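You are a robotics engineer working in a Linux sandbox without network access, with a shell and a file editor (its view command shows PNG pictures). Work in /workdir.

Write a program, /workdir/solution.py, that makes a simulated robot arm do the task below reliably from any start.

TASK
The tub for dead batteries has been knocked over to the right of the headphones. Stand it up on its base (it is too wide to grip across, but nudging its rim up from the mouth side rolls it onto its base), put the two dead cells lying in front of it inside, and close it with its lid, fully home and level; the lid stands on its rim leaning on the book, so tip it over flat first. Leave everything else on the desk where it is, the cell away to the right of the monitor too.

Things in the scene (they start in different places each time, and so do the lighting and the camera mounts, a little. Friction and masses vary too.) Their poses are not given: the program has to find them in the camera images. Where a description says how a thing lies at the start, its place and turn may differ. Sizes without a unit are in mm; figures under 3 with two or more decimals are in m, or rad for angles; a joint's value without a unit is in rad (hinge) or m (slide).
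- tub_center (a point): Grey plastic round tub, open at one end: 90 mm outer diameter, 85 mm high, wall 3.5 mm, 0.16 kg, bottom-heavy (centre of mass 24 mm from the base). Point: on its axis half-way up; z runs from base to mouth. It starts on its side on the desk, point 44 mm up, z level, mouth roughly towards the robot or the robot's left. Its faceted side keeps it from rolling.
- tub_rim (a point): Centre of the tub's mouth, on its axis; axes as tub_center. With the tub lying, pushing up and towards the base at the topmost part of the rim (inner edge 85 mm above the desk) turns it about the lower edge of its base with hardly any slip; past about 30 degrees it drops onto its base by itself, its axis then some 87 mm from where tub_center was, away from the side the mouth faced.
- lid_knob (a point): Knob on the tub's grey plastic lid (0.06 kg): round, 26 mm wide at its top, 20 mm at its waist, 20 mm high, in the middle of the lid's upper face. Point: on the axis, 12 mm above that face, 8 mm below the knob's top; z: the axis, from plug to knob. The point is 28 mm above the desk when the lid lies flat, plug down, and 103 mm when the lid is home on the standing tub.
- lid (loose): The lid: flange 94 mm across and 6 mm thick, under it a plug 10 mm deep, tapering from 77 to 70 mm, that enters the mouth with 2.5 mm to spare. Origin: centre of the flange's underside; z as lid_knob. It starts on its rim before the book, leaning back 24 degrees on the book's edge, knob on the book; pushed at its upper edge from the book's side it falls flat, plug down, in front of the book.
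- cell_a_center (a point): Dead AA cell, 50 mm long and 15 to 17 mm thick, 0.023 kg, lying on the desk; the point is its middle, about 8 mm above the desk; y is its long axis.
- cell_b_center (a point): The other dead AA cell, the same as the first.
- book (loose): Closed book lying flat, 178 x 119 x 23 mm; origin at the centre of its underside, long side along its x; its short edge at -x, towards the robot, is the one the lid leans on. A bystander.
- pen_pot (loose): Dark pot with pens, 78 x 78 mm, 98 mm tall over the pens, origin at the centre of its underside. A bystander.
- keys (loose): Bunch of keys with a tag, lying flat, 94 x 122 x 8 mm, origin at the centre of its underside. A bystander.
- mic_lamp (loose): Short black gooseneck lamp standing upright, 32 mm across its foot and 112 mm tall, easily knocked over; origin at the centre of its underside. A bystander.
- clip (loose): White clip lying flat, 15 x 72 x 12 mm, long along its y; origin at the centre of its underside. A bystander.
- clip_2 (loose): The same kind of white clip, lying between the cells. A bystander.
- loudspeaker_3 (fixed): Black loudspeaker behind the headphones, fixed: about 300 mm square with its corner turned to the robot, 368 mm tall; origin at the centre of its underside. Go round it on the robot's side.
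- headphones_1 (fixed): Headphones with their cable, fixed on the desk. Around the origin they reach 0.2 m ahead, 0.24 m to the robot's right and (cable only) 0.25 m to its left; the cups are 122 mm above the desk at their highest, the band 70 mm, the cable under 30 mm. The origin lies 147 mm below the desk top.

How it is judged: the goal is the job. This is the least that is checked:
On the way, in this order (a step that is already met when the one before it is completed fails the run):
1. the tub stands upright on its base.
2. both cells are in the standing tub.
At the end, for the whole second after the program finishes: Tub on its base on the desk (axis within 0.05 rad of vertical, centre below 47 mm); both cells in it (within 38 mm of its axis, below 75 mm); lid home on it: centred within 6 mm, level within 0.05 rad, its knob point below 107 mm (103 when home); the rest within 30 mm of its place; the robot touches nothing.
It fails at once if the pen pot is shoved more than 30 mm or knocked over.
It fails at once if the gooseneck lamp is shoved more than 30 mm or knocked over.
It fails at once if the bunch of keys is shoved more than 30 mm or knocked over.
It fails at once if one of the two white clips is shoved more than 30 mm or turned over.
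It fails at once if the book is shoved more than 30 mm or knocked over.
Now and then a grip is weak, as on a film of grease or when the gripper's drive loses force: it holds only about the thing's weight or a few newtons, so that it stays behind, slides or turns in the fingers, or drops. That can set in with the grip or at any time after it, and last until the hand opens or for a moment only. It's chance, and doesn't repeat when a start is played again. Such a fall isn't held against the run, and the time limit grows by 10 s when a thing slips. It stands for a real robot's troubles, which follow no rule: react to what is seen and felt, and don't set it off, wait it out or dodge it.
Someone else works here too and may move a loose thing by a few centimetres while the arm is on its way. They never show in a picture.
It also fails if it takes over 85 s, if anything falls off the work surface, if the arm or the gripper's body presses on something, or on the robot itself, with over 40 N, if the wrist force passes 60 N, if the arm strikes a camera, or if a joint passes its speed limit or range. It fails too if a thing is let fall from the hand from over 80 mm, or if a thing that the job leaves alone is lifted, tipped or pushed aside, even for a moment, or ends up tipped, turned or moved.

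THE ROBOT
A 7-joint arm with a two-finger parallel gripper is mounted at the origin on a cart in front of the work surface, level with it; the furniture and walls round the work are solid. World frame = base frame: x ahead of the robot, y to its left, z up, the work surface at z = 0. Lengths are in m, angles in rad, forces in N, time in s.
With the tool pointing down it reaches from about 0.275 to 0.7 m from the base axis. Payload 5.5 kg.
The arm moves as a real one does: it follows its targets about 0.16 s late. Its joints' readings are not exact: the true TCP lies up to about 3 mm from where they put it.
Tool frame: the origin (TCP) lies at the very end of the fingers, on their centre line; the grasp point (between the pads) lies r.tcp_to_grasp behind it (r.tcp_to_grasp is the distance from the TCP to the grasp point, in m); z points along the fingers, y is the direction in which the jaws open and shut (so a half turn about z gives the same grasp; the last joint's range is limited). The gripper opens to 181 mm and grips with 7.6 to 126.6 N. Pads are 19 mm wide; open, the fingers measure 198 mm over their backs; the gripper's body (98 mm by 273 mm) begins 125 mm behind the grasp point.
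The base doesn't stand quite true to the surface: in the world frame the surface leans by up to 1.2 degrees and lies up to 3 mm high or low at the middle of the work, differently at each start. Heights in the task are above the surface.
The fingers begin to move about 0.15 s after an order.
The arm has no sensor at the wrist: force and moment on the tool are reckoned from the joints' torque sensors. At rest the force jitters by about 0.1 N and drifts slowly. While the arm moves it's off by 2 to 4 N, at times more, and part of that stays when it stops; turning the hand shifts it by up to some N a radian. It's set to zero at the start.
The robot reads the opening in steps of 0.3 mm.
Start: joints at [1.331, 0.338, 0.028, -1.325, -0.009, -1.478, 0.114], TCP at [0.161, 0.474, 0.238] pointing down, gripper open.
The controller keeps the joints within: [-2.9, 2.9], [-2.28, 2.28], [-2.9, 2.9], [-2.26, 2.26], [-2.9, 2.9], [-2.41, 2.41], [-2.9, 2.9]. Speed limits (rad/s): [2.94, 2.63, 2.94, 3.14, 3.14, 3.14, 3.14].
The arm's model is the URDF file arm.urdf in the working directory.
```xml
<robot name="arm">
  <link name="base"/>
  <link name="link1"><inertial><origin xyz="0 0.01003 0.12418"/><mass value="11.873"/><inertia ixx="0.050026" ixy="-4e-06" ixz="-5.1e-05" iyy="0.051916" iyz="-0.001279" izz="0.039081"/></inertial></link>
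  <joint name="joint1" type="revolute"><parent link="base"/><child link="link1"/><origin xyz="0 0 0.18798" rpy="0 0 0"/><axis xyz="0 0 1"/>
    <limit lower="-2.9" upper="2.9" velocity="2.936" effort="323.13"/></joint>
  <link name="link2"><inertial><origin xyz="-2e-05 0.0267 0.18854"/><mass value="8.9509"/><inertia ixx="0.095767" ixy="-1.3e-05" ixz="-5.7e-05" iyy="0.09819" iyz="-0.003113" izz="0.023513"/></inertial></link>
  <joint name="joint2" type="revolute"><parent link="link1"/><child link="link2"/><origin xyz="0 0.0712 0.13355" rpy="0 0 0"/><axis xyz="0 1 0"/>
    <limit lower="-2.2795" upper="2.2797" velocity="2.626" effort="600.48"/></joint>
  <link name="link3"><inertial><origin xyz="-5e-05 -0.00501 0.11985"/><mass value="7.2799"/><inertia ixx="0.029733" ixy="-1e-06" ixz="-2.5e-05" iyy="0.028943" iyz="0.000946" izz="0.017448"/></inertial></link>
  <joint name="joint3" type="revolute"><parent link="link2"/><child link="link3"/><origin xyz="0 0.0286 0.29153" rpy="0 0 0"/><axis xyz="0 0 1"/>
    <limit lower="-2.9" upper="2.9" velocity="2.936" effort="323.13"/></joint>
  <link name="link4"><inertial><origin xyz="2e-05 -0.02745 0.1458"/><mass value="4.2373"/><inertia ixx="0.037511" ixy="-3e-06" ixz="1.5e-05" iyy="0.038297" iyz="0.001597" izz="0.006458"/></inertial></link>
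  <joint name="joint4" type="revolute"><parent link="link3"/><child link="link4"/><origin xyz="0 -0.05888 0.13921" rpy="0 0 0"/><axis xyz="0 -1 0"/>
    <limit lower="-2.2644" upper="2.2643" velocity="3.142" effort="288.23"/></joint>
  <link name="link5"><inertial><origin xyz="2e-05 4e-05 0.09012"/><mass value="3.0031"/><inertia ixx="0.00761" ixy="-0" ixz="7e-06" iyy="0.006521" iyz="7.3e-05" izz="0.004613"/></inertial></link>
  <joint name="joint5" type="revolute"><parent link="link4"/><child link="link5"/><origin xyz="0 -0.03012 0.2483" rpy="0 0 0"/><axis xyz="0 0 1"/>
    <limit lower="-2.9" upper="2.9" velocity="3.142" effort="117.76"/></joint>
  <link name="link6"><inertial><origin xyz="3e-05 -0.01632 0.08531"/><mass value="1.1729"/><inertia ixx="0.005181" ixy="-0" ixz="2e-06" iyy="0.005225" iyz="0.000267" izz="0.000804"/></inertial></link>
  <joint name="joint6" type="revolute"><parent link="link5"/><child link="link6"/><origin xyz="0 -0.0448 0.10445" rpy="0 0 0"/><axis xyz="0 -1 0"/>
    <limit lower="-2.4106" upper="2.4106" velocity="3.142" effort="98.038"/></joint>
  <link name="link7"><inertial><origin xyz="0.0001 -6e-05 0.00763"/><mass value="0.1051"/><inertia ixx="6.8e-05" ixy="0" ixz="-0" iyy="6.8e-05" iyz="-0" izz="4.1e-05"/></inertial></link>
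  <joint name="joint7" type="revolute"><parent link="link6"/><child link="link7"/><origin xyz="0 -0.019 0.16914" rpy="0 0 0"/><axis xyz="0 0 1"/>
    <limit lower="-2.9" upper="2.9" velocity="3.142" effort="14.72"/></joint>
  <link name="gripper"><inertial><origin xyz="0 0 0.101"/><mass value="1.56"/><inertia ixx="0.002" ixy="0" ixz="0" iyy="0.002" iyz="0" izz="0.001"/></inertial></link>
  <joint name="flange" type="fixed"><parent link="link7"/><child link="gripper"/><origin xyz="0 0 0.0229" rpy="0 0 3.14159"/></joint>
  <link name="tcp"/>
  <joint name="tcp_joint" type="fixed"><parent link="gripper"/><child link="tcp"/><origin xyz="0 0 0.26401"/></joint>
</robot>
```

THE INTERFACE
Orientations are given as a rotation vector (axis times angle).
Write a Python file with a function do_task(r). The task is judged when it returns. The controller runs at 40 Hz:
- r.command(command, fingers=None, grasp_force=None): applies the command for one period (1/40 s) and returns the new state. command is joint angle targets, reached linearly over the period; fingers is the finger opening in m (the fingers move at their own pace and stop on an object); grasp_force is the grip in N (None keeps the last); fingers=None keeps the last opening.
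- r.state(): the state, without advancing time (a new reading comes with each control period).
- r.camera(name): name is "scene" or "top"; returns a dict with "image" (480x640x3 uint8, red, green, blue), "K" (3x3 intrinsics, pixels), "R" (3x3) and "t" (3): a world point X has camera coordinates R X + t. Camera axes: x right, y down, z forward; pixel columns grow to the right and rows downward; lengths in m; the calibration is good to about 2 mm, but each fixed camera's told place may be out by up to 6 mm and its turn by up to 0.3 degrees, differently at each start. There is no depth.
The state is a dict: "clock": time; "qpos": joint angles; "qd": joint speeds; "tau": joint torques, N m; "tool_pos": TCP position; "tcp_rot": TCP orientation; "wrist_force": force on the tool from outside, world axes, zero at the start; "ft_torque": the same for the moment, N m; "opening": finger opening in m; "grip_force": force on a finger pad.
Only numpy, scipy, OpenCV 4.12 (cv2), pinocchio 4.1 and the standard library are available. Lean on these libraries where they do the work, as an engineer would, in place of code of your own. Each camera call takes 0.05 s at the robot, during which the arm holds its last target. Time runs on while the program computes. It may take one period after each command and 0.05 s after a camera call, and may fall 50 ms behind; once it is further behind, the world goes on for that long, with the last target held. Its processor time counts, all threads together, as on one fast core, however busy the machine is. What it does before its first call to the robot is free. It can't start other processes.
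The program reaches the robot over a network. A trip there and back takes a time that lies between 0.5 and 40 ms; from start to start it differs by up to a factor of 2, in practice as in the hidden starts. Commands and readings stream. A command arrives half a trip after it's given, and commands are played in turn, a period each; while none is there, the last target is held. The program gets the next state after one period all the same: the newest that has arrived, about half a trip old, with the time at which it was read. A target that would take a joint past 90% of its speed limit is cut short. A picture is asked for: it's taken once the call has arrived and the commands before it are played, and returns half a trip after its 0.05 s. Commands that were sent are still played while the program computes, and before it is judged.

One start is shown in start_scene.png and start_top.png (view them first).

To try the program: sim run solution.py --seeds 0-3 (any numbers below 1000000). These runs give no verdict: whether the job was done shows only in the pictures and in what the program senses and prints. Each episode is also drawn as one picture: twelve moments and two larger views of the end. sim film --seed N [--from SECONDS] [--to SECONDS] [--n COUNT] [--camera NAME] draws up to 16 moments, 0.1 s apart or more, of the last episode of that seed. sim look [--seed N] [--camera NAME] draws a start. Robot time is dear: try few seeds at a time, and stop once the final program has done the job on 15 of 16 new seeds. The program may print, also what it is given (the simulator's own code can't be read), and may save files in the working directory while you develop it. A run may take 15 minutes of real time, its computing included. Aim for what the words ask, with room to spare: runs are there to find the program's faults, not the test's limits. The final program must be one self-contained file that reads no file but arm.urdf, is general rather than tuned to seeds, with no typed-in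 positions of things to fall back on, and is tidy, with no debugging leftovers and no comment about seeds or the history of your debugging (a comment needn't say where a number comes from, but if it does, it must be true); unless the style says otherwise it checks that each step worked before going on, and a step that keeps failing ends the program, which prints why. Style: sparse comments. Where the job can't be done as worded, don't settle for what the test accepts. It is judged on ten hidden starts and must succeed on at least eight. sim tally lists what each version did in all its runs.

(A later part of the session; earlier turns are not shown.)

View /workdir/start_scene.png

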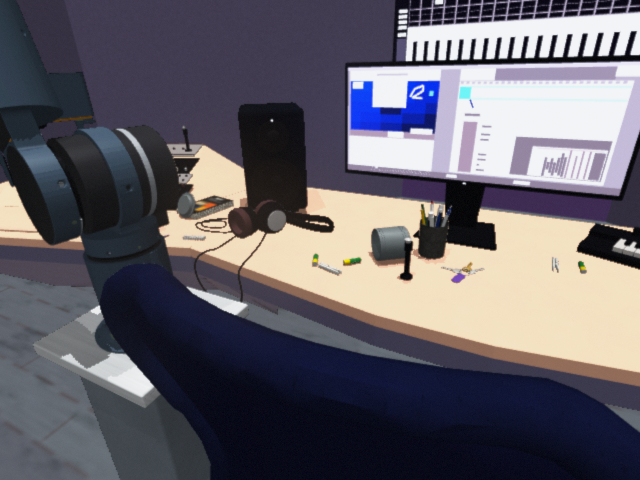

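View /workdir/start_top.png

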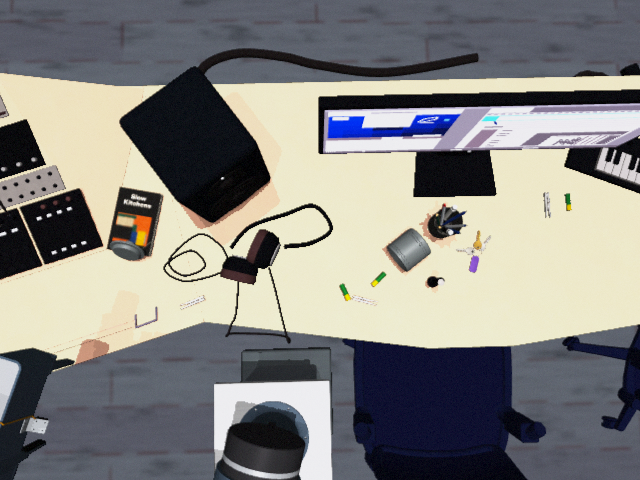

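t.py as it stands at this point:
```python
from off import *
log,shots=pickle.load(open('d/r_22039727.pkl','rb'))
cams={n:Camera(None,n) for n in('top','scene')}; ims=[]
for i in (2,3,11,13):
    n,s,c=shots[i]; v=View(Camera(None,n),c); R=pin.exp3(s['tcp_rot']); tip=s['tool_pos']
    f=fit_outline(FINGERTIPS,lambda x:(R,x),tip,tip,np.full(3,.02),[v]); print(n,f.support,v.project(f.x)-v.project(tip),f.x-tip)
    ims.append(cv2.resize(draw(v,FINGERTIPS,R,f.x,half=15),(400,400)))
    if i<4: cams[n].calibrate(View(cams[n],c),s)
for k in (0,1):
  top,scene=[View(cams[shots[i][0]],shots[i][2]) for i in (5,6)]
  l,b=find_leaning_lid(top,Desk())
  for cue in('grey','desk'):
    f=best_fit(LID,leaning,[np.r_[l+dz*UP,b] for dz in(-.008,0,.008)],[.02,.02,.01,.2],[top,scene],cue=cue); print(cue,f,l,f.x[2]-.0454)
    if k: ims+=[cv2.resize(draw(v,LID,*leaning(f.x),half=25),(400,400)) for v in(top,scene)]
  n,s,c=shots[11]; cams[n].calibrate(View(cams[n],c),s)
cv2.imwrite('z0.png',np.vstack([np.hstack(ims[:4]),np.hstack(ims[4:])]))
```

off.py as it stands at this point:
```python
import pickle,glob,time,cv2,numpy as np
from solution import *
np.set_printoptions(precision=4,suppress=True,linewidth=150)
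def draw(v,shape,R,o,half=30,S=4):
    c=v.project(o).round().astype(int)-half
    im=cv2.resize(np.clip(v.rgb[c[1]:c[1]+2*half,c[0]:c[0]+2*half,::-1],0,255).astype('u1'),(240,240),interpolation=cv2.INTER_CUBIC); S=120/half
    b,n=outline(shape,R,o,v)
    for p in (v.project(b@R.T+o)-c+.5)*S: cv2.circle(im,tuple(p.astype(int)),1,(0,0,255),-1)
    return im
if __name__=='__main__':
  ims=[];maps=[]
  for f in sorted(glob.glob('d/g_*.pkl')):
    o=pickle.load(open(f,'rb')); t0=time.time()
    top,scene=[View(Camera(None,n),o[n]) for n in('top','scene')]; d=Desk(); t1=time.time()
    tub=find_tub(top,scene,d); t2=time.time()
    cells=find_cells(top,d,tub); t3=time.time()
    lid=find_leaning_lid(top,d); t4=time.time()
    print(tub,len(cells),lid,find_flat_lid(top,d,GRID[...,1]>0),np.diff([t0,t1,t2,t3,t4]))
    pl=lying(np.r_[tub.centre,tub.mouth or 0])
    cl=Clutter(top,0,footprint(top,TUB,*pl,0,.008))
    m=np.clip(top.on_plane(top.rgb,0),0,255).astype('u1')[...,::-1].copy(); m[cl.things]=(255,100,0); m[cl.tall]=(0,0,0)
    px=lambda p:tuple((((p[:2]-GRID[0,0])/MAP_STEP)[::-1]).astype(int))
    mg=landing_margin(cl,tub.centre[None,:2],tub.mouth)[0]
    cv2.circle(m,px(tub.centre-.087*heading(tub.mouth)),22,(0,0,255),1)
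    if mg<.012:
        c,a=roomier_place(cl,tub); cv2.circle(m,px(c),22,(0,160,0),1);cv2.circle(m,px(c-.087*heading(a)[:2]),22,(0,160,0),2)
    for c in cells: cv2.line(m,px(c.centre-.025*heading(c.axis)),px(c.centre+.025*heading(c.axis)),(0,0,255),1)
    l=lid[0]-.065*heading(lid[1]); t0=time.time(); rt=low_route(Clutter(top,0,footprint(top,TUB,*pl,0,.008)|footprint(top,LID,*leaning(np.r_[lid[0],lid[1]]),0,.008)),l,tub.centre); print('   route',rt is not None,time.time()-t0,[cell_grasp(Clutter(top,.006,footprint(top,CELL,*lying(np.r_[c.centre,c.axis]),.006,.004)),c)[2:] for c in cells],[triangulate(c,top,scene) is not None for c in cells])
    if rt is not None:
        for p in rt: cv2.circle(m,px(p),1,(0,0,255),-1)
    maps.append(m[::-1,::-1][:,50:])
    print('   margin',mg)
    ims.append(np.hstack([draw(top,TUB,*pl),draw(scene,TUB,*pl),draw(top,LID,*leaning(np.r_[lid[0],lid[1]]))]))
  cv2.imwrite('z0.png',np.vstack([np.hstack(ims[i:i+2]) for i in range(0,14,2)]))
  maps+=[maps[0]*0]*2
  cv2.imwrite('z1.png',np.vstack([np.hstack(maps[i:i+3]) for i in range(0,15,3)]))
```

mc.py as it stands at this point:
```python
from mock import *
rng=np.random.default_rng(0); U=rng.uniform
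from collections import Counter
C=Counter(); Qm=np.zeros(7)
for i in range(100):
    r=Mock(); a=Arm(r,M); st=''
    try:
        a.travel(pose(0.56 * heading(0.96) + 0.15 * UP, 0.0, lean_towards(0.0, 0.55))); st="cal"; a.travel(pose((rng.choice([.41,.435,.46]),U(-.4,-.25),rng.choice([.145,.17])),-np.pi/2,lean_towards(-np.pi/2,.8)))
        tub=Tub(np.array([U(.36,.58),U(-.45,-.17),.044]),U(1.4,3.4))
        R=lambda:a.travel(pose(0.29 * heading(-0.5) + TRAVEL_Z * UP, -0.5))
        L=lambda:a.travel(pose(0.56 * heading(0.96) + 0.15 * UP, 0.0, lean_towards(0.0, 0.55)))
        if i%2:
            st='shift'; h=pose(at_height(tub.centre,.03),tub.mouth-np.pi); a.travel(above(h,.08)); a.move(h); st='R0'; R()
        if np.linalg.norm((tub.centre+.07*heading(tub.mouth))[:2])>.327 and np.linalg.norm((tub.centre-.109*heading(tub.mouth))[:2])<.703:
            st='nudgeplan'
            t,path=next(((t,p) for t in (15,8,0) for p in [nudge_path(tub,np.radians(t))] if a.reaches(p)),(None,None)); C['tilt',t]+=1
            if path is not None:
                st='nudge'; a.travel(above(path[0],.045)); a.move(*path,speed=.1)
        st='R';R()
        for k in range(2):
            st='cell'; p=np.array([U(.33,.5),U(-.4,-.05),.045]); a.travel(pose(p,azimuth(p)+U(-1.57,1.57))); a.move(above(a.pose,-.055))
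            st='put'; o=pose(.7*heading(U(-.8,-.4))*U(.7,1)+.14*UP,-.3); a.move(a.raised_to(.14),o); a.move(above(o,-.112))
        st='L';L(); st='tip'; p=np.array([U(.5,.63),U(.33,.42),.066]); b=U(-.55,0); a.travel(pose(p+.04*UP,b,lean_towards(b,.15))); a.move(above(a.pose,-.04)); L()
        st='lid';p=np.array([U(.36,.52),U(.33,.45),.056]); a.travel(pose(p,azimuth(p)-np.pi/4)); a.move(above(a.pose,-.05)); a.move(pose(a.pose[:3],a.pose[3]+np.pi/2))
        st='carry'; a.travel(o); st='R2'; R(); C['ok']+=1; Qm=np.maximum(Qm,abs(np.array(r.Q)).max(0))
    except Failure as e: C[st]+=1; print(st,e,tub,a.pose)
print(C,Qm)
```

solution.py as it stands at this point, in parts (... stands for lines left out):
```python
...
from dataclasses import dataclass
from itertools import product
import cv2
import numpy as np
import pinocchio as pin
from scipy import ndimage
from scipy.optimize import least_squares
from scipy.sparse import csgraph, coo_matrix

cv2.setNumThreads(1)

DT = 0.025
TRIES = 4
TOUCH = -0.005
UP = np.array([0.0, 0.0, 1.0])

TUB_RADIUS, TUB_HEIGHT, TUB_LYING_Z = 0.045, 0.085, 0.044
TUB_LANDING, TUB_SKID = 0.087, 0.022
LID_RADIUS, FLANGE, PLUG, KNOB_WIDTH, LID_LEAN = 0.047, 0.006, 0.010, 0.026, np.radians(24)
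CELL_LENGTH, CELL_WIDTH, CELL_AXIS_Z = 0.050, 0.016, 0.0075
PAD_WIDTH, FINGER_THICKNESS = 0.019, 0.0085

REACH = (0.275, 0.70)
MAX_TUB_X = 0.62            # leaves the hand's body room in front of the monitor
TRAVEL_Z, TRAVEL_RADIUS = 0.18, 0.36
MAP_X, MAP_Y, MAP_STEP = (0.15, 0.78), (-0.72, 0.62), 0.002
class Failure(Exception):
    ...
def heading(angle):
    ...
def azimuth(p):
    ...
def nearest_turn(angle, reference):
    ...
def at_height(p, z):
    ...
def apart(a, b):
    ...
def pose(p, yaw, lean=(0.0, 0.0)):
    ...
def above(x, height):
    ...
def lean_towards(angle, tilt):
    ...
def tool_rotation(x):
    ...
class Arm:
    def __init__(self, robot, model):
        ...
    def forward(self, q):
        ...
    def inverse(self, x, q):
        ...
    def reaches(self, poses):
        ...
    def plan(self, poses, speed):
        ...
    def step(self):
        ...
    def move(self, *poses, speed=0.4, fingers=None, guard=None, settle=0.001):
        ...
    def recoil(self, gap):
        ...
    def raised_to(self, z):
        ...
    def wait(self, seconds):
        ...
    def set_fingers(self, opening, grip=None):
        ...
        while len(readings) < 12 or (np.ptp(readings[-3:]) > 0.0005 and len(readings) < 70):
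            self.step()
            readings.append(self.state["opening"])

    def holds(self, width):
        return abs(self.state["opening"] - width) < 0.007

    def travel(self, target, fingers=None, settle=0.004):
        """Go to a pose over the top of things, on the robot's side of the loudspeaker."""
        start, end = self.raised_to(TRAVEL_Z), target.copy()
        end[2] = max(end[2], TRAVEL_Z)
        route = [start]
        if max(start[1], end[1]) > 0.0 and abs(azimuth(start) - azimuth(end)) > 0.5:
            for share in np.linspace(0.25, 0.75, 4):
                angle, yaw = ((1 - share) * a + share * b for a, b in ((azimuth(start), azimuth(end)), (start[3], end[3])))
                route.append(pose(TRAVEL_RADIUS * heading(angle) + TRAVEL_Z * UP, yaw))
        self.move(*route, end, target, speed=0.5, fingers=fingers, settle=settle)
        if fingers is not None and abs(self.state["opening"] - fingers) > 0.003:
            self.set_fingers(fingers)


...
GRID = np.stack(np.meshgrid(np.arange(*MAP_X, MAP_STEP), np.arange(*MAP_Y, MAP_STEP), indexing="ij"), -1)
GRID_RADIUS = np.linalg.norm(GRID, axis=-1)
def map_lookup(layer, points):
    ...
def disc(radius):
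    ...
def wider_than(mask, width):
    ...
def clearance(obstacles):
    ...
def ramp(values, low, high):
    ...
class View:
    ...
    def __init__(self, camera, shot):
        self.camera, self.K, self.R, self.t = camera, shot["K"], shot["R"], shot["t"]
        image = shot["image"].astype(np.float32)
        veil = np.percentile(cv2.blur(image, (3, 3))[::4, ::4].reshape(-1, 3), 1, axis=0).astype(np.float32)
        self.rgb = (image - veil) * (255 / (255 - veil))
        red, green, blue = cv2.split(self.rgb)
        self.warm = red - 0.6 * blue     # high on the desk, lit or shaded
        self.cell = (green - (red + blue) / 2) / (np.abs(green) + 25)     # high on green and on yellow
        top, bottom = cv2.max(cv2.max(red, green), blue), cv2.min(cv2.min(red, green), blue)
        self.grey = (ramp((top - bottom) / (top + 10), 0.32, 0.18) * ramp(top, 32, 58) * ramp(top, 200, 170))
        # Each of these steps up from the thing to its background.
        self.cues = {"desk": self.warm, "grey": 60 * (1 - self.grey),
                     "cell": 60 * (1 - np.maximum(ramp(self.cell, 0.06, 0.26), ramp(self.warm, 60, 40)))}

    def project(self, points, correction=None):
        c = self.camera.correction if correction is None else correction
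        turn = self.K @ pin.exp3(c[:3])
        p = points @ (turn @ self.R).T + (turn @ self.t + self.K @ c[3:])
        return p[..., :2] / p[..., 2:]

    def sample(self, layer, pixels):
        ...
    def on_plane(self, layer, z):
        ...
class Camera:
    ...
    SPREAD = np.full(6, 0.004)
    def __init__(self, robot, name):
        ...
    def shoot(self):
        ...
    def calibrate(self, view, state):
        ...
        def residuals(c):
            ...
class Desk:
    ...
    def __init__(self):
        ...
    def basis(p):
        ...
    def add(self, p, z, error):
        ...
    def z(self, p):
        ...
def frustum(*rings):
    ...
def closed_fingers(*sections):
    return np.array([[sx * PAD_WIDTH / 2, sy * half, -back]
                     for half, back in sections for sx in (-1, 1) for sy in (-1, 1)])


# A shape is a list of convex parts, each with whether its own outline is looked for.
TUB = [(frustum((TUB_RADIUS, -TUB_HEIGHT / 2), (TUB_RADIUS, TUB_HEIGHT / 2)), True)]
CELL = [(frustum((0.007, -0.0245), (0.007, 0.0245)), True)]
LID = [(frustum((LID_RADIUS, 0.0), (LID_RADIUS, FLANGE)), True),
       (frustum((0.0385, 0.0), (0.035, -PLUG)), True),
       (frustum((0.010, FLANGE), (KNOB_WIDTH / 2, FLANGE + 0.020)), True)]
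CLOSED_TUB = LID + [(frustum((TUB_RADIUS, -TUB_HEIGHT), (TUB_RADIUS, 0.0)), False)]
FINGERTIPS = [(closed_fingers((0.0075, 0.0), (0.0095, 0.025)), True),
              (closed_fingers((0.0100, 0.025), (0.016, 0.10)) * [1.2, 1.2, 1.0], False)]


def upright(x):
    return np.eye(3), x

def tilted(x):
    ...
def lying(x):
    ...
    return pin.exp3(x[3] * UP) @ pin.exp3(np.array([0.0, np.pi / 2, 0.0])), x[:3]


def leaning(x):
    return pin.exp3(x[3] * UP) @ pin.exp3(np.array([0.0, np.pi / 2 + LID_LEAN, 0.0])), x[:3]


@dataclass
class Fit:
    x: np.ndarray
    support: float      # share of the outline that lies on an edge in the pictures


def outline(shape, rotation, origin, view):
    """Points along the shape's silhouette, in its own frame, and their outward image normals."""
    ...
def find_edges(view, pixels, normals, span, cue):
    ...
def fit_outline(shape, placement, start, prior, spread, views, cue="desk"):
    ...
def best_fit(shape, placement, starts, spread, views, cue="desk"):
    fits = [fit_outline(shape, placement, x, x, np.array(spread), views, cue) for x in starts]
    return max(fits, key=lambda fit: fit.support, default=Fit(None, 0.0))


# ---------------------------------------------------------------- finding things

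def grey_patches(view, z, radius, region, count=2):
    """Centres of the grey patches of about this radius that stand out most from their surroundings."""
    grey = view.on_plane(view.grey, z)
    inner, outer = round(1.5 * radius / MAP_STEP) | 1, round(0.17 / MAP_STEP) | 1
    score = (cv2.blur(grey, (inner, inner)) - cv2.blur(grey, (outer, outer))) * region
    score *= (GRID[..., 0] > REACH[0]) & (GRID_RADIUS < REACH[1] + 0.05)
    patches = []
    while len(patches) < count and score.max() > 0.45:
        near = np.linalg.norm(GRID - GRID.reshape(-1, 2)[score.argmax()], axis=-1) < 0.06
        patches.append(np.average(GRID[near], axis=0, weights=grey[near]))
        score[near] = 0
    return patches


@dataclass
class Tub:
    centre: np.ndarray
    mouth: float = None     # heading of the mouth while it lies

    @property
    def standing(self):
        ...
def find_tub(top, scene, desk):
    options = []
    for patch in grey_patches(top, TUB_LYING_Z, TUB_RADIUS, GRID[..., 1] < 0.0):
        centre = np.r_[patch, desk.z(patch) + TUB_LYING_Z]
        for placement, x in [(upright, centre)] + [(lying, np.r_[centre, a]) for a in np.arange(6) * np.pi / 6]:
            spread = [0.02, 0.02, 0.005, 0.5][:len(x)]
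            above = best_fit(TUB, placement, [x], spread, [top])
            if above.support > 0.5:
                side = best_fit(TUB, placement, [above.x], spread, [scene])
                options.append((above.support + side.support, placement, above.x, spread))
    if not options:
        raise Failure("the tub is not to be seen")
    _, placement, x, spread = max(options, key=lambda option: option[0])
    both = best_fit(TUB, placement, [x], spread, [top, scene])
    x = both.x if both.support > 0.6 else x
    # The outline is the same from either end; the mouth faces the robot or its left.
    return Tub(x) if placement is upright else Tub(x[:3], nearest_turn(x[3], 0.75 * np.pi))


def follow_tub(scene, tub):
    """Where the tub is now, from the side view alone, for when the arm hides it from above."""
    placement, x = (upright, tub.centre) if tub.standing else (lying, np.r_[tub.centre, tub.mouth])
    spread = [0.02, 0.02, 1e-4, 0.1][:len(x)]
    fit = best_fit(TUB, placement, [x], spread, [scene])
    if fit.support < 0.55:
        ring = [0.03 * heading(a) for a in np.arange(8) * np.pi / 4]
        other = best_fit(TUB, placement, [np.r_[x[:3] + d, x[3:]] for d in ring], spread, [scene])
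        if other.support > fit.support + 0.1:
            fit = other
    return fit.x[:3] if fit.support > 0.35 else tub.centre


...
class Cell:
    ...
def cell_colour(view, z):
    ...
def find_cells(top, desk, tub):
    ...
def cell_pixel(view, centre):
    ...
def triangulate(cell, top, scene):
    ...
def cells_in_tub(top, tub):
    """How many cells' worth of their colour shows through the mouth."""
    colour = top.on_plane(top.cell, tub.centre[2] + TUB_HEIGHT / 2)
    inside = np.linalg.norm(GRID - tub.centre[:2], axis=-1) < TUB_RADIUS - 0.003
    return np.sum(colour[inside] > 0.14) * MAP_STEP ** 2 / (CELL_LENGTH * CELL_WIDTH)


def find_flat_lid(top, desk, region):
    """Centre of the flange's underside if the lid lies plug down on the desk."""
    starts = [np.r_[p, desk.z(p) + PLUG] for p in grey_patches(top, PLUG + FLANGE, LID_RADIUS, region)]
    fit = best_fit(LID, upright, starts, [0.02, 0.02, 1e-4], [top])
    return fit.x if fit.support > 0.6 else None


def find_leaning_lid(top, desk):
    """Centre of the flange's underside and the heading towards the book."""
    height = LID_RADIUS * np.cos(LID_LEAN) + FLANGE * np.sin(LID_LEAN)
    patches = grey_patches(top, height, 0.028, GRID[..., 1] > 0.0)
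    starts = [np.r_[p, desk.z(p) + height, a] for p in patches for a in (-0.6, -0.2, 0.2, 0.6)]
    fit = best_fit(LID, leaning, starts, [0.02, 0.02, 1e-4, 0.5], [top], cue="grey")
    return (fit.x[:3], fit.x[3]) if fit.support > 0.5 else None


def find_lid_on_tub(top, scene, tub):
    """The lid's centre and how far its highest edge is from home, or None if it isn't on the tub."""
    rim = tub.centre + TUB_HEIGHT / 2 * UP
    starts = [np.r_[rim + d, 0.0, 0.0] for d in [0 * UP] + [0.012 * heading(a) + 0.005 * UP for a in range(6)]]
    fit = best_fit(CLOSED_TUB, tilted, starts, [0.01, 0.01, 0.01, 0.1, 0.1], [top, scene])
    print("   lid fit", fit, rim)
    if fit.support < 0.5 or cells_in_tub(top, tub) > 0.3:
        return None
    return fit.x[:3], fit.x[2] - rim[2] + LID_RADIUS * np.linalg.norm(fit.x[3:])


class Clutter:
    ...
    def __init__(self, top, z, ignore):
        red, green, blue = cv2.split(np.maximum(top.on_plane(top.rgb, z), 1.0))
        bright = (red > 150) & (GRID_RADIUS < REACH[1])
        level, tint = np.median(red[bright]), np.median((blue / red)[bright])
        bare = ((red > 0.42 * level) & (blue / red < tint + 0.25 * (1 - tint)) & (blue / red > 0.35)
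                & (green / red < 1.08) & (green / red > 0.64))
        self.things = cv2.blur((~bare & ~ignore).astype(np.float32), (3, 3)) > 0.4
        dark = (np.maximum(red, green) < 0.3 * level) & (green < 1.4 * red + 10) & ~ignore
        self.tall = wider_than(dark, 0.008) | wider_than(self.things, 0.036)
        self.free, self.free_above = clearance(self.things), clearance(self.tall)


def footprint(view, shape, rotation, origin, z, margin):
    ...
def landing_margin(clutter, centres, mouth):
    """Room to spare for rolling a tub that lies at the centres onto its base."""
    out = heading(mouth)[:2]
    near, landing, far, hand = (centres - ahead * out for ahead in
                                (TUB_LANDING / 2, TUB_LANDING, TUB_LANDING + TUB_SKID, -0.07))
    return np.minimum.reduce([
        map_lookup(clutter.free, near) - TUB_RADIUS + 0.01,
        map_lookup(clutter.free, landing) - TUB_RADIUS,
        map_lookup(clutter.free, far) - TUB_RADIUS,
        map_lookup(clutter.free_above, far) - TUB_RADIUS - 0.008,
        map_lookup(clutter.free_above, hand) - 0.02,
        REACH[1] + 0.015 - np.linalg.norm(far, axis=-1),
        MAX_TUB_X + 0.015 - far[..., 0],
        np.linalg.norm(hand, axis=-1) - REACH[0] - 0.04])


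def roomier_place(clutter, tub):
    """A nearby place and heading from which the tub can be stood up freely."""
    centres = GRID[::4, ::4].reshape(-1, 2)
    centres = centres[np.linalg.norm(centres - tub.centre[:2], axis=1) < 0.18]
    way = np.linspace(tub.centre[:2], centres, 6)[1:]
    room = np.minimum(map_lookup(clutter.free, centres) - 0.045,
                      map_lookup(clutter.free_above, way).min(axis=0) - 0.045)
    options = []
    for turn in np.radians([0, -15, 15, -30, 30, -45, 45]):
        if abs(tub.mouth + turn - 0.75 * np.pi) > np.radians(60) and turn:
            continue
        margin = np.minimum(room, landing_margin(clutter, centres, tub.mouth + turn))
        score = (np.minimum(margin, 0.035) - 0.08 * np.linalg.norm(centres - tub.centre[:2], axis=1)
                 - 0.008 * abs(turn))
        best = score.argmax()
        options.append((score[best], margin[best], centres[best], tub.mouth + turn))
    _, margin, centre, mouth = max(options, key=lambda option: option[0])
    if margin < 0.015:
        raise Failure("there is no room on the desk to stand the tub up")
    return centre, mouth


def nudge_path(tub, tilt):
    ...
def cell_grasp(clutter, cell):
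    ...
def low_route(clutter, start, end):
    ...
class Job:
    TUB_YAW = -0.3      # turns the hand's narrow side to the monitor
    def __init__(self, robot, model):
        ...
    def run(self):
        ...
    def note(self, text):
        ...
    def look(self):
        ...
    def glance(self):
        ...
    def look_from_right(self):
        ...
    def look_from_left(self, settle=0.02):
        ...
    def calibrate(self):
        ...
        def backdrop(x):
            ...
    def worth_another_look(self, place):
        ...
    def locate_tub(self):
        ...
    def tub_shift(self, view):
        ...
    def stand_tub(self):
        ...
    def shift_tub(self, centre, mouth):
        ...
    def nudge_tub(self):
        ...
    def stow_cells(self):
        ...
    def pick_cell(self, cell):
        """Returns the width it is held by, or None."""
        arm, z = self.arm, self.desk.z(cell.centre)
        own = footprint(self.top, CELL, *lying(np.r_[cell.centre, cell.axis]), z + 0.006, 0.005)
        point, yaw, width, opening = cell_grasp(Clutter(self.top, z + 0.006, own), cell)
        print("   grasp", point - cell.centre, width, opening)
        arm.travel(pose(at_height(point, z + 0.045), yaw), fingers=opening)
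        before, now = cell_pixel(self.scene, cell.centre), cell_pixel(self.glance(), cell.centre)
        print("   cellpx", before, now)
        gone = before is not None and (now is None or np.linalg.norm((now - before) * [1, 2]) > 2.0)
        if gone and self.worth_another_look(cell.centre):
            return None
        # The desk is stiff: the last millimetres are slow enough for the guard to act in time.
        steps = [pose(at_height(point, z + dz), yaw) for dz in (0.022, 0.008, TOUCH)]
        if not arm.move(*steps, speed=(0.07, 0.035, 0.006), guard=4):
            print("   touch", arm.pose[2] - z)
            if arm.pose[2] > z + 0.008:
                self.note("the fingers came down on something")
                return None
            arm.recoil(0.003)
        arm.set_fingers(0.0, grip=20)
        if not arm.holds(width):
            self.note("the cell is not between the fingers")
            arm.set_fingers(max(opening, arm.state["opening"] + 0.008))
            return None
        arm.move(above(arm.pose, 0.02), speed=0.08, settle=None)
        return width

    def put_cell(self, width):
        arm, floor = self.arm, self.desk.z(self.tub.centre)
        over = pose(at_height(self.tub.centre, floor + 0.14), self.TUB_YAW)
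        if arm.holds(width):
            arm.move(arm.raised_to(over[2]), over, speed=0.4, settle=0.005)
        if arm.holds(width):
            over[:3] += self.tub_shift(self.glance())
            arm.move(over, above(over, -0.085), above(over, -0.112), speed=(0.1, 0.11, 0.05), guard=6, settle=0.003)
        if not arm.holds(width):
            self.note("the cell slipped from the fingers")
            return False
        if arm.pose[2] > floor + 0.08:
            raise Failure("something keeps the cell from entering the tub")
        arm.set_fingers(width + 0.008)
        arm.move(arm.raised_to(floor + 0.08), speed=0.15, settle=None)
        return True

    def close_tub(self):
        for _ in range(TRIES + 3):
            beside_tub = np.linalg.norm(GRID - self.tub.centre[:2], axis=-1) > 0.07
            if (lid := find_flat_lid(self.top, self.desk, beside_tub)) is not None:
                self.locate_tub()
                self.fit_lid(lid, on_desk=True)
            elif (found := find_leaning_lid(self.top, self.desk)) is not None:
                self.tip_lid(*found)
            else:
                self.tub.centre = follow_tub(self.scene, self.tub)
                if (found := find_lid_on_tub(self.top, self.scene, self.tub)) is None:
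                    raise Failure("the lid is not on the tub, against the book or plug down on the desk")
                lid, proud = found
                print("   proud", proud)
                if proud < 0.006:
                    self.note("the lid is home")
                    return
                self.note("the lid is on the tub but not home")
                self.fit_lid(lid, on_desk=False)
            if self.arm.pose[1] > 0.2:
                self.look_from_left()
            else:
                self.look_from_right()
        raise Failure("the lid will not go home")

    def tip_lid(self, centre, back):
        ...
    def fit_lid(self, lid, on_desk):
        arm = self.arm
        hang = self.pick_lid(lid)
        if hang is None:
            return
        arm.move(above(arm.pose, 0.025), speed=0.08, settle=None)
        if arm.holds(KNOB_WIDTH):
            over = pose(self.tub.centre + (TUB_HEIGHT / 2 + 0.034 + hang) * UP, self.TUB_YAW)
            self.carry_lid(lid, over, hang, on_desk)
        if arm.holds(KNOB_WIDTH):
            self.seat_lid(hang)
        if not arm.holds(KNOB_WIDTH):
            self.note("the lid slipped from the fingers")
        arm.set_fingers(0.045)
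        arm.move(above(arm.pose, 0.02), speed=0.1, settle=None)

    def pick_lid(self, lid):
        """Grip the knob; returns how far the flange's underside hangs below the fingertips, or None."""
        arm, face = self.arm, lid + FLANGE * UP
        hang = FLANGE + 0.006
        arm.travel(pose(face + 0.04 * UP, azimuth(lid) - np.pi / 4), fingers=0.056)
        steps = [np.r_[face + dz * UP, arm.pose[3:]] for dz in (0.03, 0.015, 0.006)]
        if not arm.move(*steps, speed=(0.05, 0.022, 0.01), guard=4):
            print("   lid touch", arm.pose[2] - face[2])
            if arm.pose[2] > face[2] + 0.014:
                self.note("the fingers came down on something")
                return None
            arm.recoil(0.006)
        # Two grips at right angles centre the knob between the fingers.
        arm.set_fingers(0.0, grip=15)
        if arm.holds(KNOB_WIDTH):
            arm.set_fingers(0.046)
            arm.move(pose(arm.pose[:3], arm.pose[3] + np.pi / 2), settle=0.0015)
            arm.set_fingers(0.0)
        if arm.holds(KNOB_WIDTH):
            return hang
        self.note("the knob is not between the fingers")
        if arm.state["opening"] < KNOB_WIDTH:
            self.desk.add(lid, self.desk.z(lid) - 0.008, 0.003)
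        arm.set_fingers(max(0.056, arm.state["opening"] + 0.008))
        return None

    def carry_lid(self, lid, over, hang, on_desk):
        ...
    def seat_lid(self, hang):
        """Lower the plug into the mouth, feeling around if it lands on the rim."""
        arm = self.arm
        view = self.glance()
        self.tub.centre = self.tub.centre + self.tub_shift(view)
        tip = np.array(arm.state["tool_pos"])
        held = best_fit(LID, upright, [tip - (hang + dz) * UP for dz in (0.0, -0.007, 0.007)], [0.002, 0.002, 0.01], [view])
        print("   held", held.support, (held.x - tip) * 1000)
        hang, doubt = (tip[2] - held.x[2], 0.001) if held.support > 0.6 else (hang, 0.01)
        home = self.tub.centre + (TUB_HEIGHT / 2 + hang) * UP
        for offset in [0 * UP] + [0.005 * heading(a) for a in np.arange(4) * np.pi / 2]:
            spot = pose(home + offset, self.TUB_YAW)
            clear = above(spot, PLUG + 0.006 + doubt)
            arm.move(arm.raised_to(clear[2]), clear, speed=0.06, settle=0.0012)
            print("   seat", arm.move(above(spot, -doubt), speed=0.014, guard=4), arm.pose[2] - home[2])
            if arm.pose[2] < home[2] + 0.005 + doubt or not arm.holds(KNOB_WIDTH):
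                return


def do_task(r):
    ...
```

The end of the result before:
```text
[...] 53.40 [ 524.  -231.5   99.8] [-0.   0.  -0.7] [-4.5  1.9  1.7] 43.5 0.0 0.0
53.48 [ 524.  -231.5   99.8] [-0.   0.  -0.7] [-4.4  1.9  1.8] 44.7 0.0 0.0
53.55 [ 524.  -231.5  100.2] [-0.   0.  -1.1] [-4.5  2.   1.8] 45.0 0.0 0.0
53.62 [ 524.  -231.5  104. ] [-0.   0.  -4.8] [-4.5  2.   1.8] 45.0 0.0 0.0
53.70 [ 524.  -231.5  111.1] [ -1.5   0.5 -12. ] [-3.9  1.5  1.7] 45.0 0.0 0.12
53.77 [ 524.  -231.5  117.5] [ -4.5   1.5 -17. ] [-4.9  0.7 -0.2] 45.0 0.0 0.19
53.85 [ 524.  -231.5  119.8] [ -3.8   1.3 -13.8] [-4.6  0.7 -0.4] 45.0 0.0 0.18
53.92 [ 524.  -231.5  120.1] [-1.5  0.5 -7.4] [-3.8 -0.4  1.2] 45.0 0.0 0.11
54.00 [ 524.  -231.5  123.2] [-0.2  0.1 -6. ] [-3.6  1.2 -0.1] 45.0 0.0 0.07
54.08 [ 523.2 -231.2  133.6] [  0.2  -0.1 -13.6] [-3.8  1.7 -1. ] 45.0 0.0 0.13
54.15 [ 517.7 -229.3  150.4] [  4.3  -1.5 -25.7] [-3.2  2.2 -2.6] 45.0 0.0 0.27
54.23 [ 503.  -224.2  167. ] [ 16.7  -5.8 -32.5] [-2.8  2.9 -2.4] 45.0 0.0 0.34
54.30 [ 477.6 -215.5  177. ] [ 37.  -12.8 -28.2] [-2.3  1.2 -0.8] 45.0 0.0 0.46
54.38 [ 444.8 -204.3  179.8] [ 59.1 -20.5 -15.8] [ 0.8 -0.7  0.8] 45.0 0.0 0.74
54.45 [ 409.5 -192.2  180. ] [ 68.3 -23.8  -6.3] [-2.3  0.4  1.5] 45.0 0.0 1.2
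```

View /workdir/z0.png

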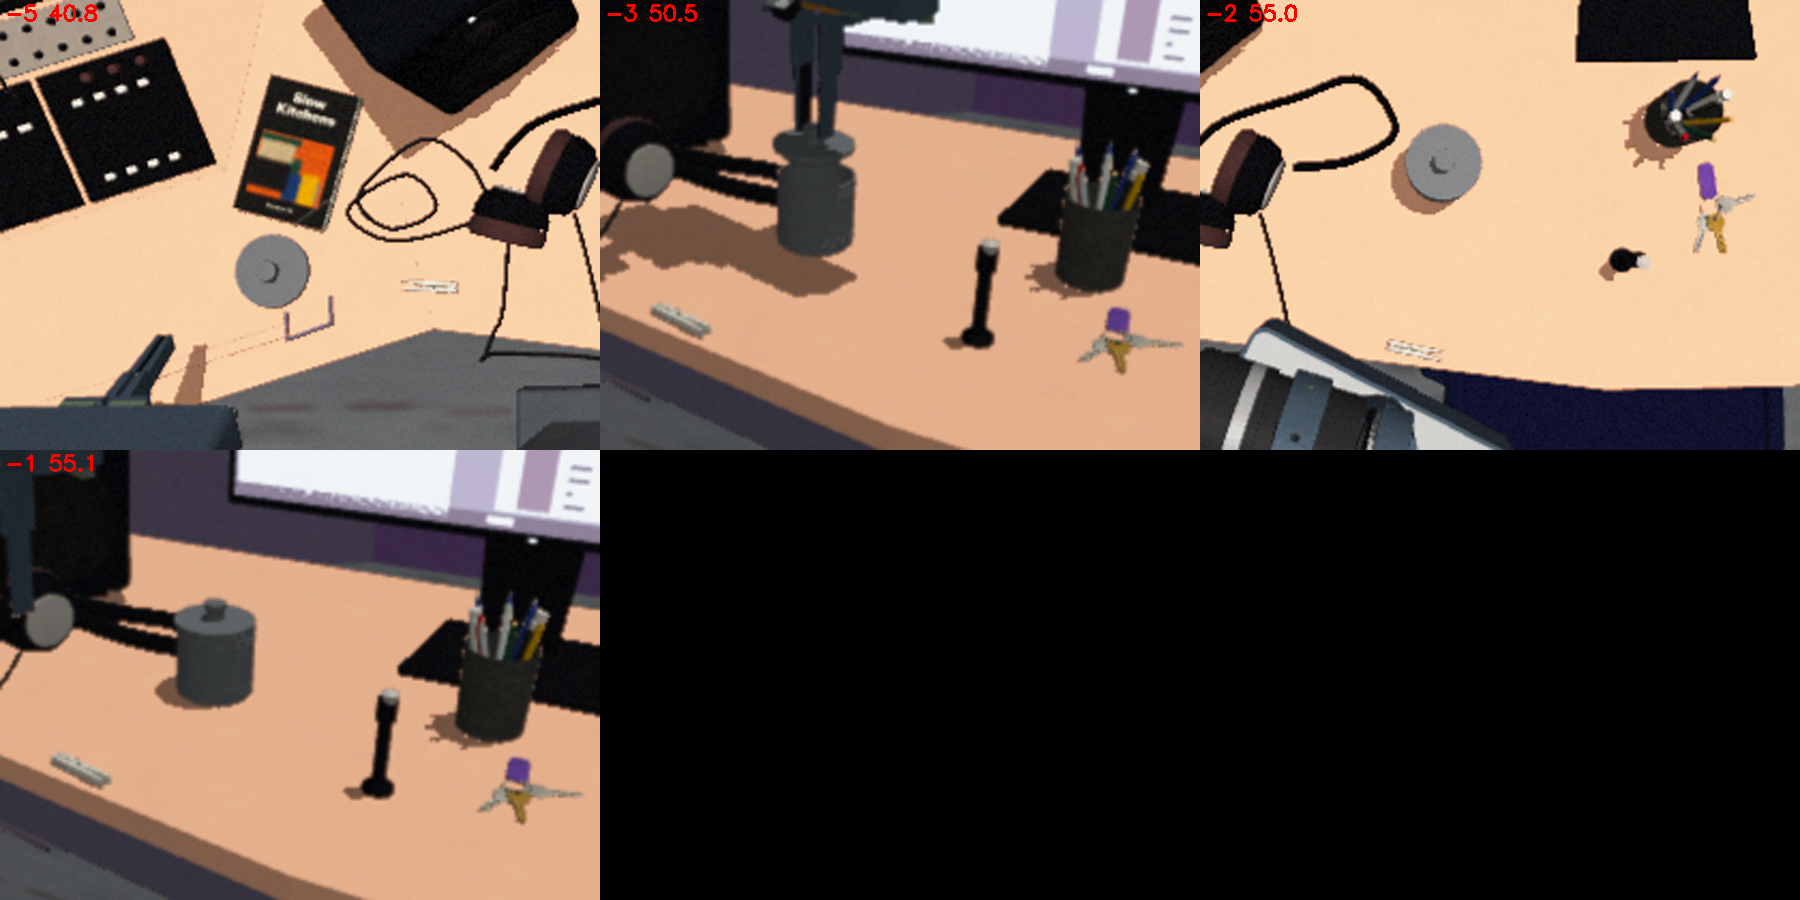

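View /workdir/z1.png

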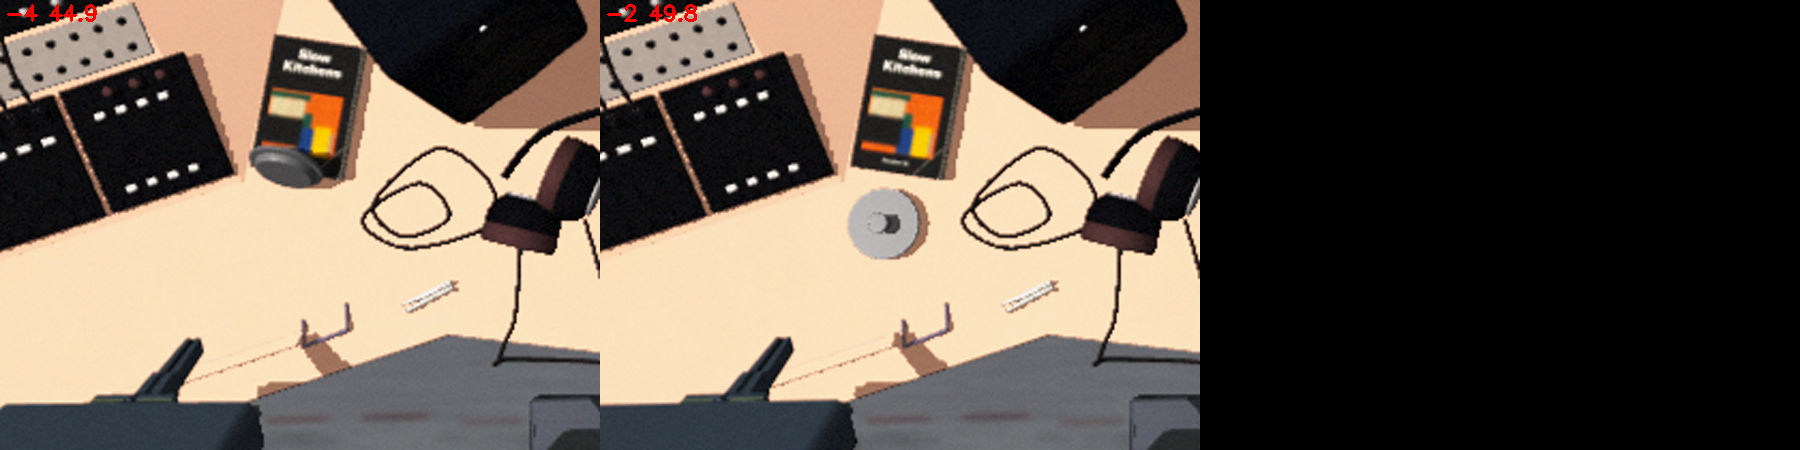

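```bash
cd /workdir; python3 - <<'E'
s=open('solution.py').read()
def rep(a,b,n=1):
    global s
    assert s.count(a)==n,(a,s.count(a)); s=s.replace(a,b)
def between(a,b,new):
    global s
    i=s.index(a);j=s.index(b,i); s=s[:i]+new+s[j:]
rep("TOUCH = -0.005\n",""); rep("(0.022, 0.008, TOUCH)","(0.022, 0.007, 0.004)"); rep("(0.07, 0.035, 0.006)","(0.07, 0.035, 0.008)")
rep("0.087, 0.022","0.087, 0.028"); rep("far) - TUB_RADIUS - 0.008","far) - TUB_RADIUS - 0.012")
between("        red, green, blue = cv2.split(self.rgb)","    def project",'''        red, green, blue = cv2.split(np.maximum(self.rgb, 1.0))
        desk = self.sample(self.rgb, self.project(np.insert(GRID[::10, ::10], 2, 0.0, axis=-1))).reshape(-1, 3)
        desk = desk[desk[:, 0] > 150]
        level, tint = float(np.median(desk[:, 0])), float(np.median(desk[:, 2] / desk[:, 0]))
        top, bottom = cv2.max(cv2.max(red, green), blue), cv2.min(cv2.min(red, green), blue)
        neutral = (blue / red - tint) / (1 - tint)      # 0 on the lit desk, 1 on grey and white
        warm = red - 0.6 * blue                         # high on the desk, lit or shaded
        sheen = ramp(neutral, 0.25, 0.7) * ramp(top, 120, 170)
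        self.warm = warm * (1 - 0.6 * sheen)
        self.cell = (green - (red + blue) / 2) / (green + 25)       # high on green and on yellow
        self.grey = (ramp((top - bottom) / (top + 10), 0.32, 0.18) * ramp(top, 32, 58)
                     * np.maximum(ramp(top, 190, 160), sheen))
        self.level, self.tint = level, tint
        # Each of these steps up from the thing to its background.
        self.cues = {"desk": self.warm, "grey": 60 * (1 - self.grey),
                     "cell": 60 * (1 - np.maximum(ramp(self.cell, 0.06, 0.26), ramp(warm, 60, 40)))}

''')
rep('''        bright = (red > 150) & (GRID_RADIUS < REACH[1])
        level, tint = np.median(red[bright]), np.median((blue / red)[bright])
''','''        level, tint = top.level, top.tint
''')
between("def follow_tub","@dataclass\nclass Cell",'''def follow(view, shape, placement, x):
    """Where a thing has slid to since it was at x, from one view that may show only part of it."""
    spread = [0.02, 0.02, 1e-4, 0.1][:len(x)]
    fit = best_fit(shape, placement, [x], spread, [view])
    if fit.support < 0.7:
        ring = [reach * heading(a) for reach in (0.022, 0.044) for a in np.arange(8) * np.pi / 4 + reach * 18]
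        other = best_fit(shape, placement, [np.r_[x[:3] + d, x[3:]] for d in ring], spread, [view])
        if other.support > fit.support + 0.1:
            fit = other
    print("   follow", round(fit.support, 2), ((fit.x - x) * 1000).round(1))
    return fit.x[:3] if fit.support > 0.3 else x[:3]


def follow_tub(view, tub):
    if tub.standing:
        return follow(view, TUB, upright, tub.centre)
    return follow(view, TUB, lying, np.r_[tub.centre, tub.mouth])


''')
rep('''        ring = [reach * heading(a) for reach in (0.022, 0.044) for a in np.arange(8) * np.pi / 4 + reach * 18]
''','''        ring = [reach * heading(2 * np.pi * i / n) for reach, n in ((0.022, 6), (0.044, 10)) for i in range(n)]
''')
rep("FINGERTIPS = [","COVERED_TUB = TUB + [(frustum((0.055, TUB_HEIGHT / 2 - 0.005), (0.055, TUB_HEIGHT / 2 + 0.02)), False)]\nFINGERTIPS = [")
rep("CLOSED_TUB = ","LID_ON_TUB = ");rep("best_fit(CLOSED_TUB","best_fit(LID_ON_TUB")
rep("self.tub.centre = follow_tub(self.scene, self.tub)","self.tub.centre = follow(self.scene, COVERED_TUB, upright, self.tub.centre)")
rep("if fit.support < 0.5 or cells_in_tub(top, tub) > 0.3:","if fit.support < 0.5 or fit.x[2] < rim[2] - 0.006 or cells_in_tub(top, tub) > 0.3:")
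between("def find_flat_lid","def find_leaning_lid",'''def find_flat_lid(top, desk, tub):
    """Centre of the flange's underside if the lid lies plug down on the desk."""
    beside_tub = np.linalg.norm(GRID - tub.centre[:2], axis=-1) > 0.08
    starts = [np.r_[p, desk.z(p) + PLUG] for p in grey_patches(top, PLUG + FLANGE, LID_RADIUS, beside_tub)]
    fit = best_fit(LID, upright, starts, [0.02, 0.02, 1e-4], [top])
    return fit.x if fit.support > 0.6 and apart(fit.x, tub.centre) > 0.075 else None


''')
rep("region, count=2):","region):"); rep("len(patches) < count","len(patches) < 3")
rep('''            beside_tub = np.linalg.norm(GRID - self.tub.centre[:2], axis=-1) > 0.07
            if (lid := find_flat_lid(self.top, self.desk, beside_tub))''','''            if (lid := find_flat_lid(self.top, self.desk, self.tub))''')
rep('''        arm.travel(pose(face + 0.04 * UP, azimuth(lid) - np.pi / 4), fingers=0.056)
''','''        # With the hand turned this way the top camera sees past it to the lid.
        arm.travel(pose(face + 0.045 * UP, azimuth(lid) + np.pi / 4), fingers=0.056)
        now = follow(self.cameras[0].shoot(), LID, upright, lid)
        if apart(now, lid) > 0.005:
            self.note("the lid has been moved: following it")
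            face = at_height(now, face[2])
            arm.move(pose(at_height(face, arm.pose[2]), arm.pose[3]), speed=0.1, settle=0.002)
''')
rep("arm.pose[3] + np.pi / 2), settle=0.0015","arm.pose[3] - np.pi / 2), settle=0.0015")
rep("hang, doubt = (tip[2] - held.x[2], 0.001) if held.support > 0.6 else (hang, 0.01)","hang, doubt = (tip[2] - held.x[2], 0.002) if held.support > 0.4 else (hang, 0.008)")
rep("PLUG + 0.006 + doubt","PLUG + 0.004 + doubt"); rep("speed=0.014, guard=4), arm","speed=0.017, guard=4), arm"); rep("home[2] + 0.005 + doubt or not arm.holds(KNOB_WIDTH)","home[2] + 0.004 + doubt or arm.empty()")
rep('''    def travel(''','''    def empty(self):
        return self.state["opening"] < 0.008

    def travel(''')
between("    def put_cell","    def close_tub",'''    def put_cell(self, width):
        arm, floor = self.arm, self.desk.z(self.tub.centre)
        # The fingers thicken upwards, so a cell held by its ends cannot be taken as deep.
        release = floor + (0.028 if width == CELL_WIDTH else 0.06)
        for _ in range(TRIES):
            over = pose(at_height(self.tub.centre, floor + 0.14), self.TUB_YAW)
            if not arm.empty():
                arm.move(arm.raised_to(over[2]), over, speed=0.4, settle=0.005)
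            if not arm.empty():
                over[:3] += self.tub_shift(self.glance())
                inside = np.r_[over[:2], release, over[3:]]
                arm.move(over, above(inside, 0.025), inside, speed=(0.1, 0.11, 0.05), guard=6, settle=0.003)
            if arm.empty():
                self.note("the cell slipped from the fingers")
                return False
            if arm.pose[2] < floor + 0.075:
                arm.set_fingers(arm.state["opening"] + 0.007)
                arm.move(arm.raised_to(floor + 0.08), speed=0.15, settle=None)
                return True
        raise Failure("something keeps the cell from entering the tub")

''')
rep('''        if arm.holds(KNOB_WIDTH):
            over =''','''        if not arm.empty():
            over =''')
rep('''        if arm.holds(KNOB_WIDTH):
            self.seat_lid(hang)
        if not arm.holds(KNOB_WIDTH):''','''        if not arm.empty():
            self.seat_lid(hang)
        if arm.empty():''')
rep('''    options = []
    for (turn, width, slide), gap, shift in product([*across, (np.pi / 2, CELL_LENGTH, 0.0)],
                                                    (0.012, 0.009, 0.006, 0.004), (0.0, -0.003, 0.003)):''','''    endways = product([np.pi / 2], [CELL_LENGTH], (0.0, -0.004, 0.004))
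    options = []
    for (turn, width, slide), gap, shift in product([*across, *endways], (0.012, 0.009, 0.006, 0.004),
                                                    (0.0, -0.003, 0.003)):''')
open('solution.py','w').write(s)
E
sed -i 's/find_flat_lid(top,d,GRID\[...,1\]>0)/find_flat_lid(top,d,tub)/' off.py; python3 off.py | grep -v route | cut -c1-175; cat > t.py <<'E'
from off import *
for f,i in(('d/r_22212078.pkl',19),('d/r_22210557.pkl',13)):
  log,shots=pickle.load(open(f,'rb')); top=View(Camera(None,'top'),shots[i][2]); print(top.level,top.tint)
  l=find_flat_lid(top,Desk(),Tub(np.array([.55,-.3,.04]))); print(l,best_fit(LID,upright,[l],[.02,.02,1e-4],[top]))
E
python3 t.py; sed -i 's/azimuth(p)-np.pi\/4/azimuth(p)+np.pi\/4/; s/a.pose\[3\]+np.pi\/2/a.pose[3]-np.pi\/2/' mc.py; python3 mc.py | tail -3
```

```text
Tub(centre=array([ 0.4016, -0.2222,  0.0425]), mouth=np.float64(3.2004499320341324)) 2 (array([0.4627, 0.3769, 0.0454]), np.float64(-0.2826591676230112)) None [0.0254 0.0307 0
   cellfit Fit(x=array([ 0.4087, -0.0724,  0.0164,  1.2641]), support=np.float64(0.8))
   cellfit Fit(x=array([ 0.3528, -0.3368,  0.016 ,  1.3445]), support=np.float64(0.75))
   margin 0.007822910323739052
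Tub(centre=array([ 0.4919, -0.2878,  0.044 ]), mouth=np.float64(2.689652997034001)) 2 (array([0.4852, 0.3852, 0.0454]), np.float64(-0.2676951006852862)) None [0.0235 0.0281 0.
   cellfit Fit(x=array([ 0.2981, -0.3378,  0.0074,  1.9656]), support=np.float64(0.95))
   cellfit Fit(x=array([ 0.4623, -0.153 ,  0.0122,  0.7867]), support=np.float64(0.96))
   margin 0.030349013061874097
Tub(centre=array([ 0.4947, -0.3766,  0.0414]), mouth=np.float64(2.0343817133216815)) 2 (array([0.5469, 0.388 , 0.0454]), np.float64(-0.2455106915657887)) None [0.0174 0.0287 0
   cellfit Fit(x=array([ 0.3622, -0.2532,  0.001 ,  1.8008]), support=np.float64(0.81))
   cellfit Fit(x=array([ 0.4619, -0.1189, -0.0031, -2.3523]), support=np.float64(0.7))
   margin -0.04265663027763367
Tub(centre=array([ 0.4426, -0.3344,  0.0412]), mouth=np.float64(2.6058761849794525)) 2 (array([0.5072, 0.3603, 0.0454]), np.float64(-0.26097052527348447)) None [0.0158 0.0274 
   cellfit Fit(x=array([ 0.4268, -0.1057,  0.005 ,  2.1533]), support=np.float64(0.8))
   cellfit Fit(x=array([ 0.3718, -0.2399, -0.0001,  1.3627]), support=np.float64(0.8))
   margin 0.04586488822564938
Tub(centre=array([ 0.5951, -0.2661,  0.0415]), mouth=np.float64(2.454523651445137)) 2 (array([0.528 , 0.3735, 0.0454]), np.float64(-0.3287760455321302)) None [0.0171 0.0264 0.
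   cellfit Fit(x=array([ 0.423 , -0.1026,  0.0102, -2.8874]), support=np.float64(0.96))
   cellfit Fit(x=array([ 0.3809, -0.3171,  0.0068,  1.6095]), support=np.float64(0.95))
   margin -0.04905351561456184
Tub(centre=array([ 0.5177, -0.3778,  0.0492]), mouth=np.float64(1.7823925017980375)) 2 (array([0.508 , 0.38  , 0.0454]), np.float64(-0.27792764642530277)) None [0.0182 0.0276 
   cellfit Fit(x=array([ 0.4178, -0.0973,  0.0143,  0.9575]), support=np.float64(0.86))
   cellfit Fit(x=array([ 0.3833, -0.2815,  0.016 ,  1.9745]), support=np.float64(0.98))
   margin -0.05512602627277374
Tub(centre=array([ 0.459 , -0.3745,  0.0526]), mouth=np.float64(2.2867837877146493)) 2 (array([0.5292, 0.3744, 0.0454]), np.float64(-0.2100835188295143)) None [0.0167 0.0279 0
   cellfit Fit(x=array([ 0.4162, -0.1014,  0.0178,  1.5574]), support=np.float64(0.88))
   cellfit Fit(x=array([ 0.3065, -0.3633,  0.0191,  1.7822]), support=np.float64(0.84))
   margin -0.009109457954764366
Tub(centre=array([ 0.5326, -0.3564,  0.0366]), mouth=np.float64(2.062138027859451)) 2 (array([0.4919, 0.3819, 0.0454]), np.float64(-0.09971121883670275)) None [0.0173 0.0276 0
   cellfit Fit(x=array([ 0.4526, -0.081 ,  0.0063,  1.544 ]), support=np.float64(0.89))
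   cellfit Fit(x=array([ 0.3352, -0.3489,  0.0069, -2.9376]), support=np.float64(0.81))
   margin -0.05277106165885925
Tub(centre=array([ 0.4644, -0.3252,  0.0486]), mouth=np.float64(2.9045032593409488)) 2 (array([0.5241, 0.3722, 0.0454]), np.float64(-0.2034698667917342)) None [0.0162 0.025  0
   cellfit Fit(x=array([ 0.4182, -0.1086,  0.0148,  1.3121]), support=np.float64(0.91))
   cellfit Fit(x=array([ 0.3285, -0.2932,  0.0156,  2.0283]), support=np.float64(0.97))
   margin 0.03967260039223519
Tub(centre=array([ 0.5197, -0.2634,  0.0437]), mouth=np.float64(2.1698160931091346)) 2 (array([0.5278, 0.3787, 0.0454]), np.float64(-0.28263934690173037)) None [0.0158 0.0257 
   cellfit Fit(x=array([ 0.3154, -0.3032,  0.0104,  2.3381]), support=np.float64(0.91))
   cellfit Fit(x=array([ 0.4786, -0.0722,  0.0044,  1.1012]), support=np.float64(0.81))
   margin 0.029334800796894767
Tub(centre=array([ 0.4692, -0.4212,  0.0481]), mouth=np.float64(1.8823090672585359)) 2 (array([0.4773, 0.3855, 0.0454]), np.float64(-0.23285535706950894)) None [0.0163 0.0272 
   cellfit Fit(x=array([ 0.4154, -0.1159,  0.0176,  1.8408]), support=np.float64(0.93))
   cellfit Fit(x=array([ 0.3177, -0.3641,  0.0132,  3.0273]), support=np.float64(0.82))
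   margin -0.01716654272337148
Tub(centre=array([ 0.5139, -0.3022,  0.0403]), mouth=np.float64(1.9673426074163878)) 2 (array([0.5036, 0.3809, 0.0454]), np.float64(-0.47741158930914895)) None [0.0156 0.025  
   cellfit Fit(x=array([ 0.4388, -0.1465,  0.0037,  1.6117]), support=np.float64(0.99))
   cellfit Fit(x=array([ 0.3415, -0.3321,  0.005 ,  2.0181]), support=np.float64(0.96))
   margin -0.021764105185866356
Tub(centre=array([ 0.4602, -0.2036,  0.0426]), mouth=np.float64(2.2647120843108994)) 2 (array([0.4618, 0.3992, 0.0454]), np.float64(-0.3669451114041604)) None [0.0173 0.0258 0
   cellfit Fit(x=array([ 0.4016, -0.1372,  0.0107,  0.9258]), support=np.float64(0.83))
   cellfit Fit(x=array([ 0.3666, -0.3419,  0.0127,  1.0518]), support=np.float64(0.85))
   margin 0.062146835029125214
Tub(centre=array([ 0.5109, -0.2339,  0.0432]), mouth=np.float64(2.407206459447542)) 2 (array([0.4904, 0.4108, 0.0454]), np.float64(-0.37483509461198733)) None [0.0164 0.0256 0
   cellfit Fit(x=array([ 0.4363, -0.1034,  0.0088,  2.058 ]), support=np.float64(0.91))
   cellfit Fit(x=array([ 0.3032, -0.3541,  0.0074,  0.8187]), support=np.float64(0.91))
   margin 0.03874597530454926
250.89813232421875 0.7285937070846558
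[0.477  0.4016 0.01  ] Fit(x=array([0.477 , 0.4016, 0.01  ]), support=np.float64(1.0))
248.5523681640625 0.6594089269638062
[0.3947 0.3961 0.01  ] Fit(x=array([0.3947, 0.3961, 0.01  ]), support=np.float64(1.0))
Counter({'ok': 100, ('tilt', 15): 62, ('tilt', 8): 8, ('tilt', 0): 1}) [1.477 1.071 0.    2.233 1.151 1.831 2.43 ]
```

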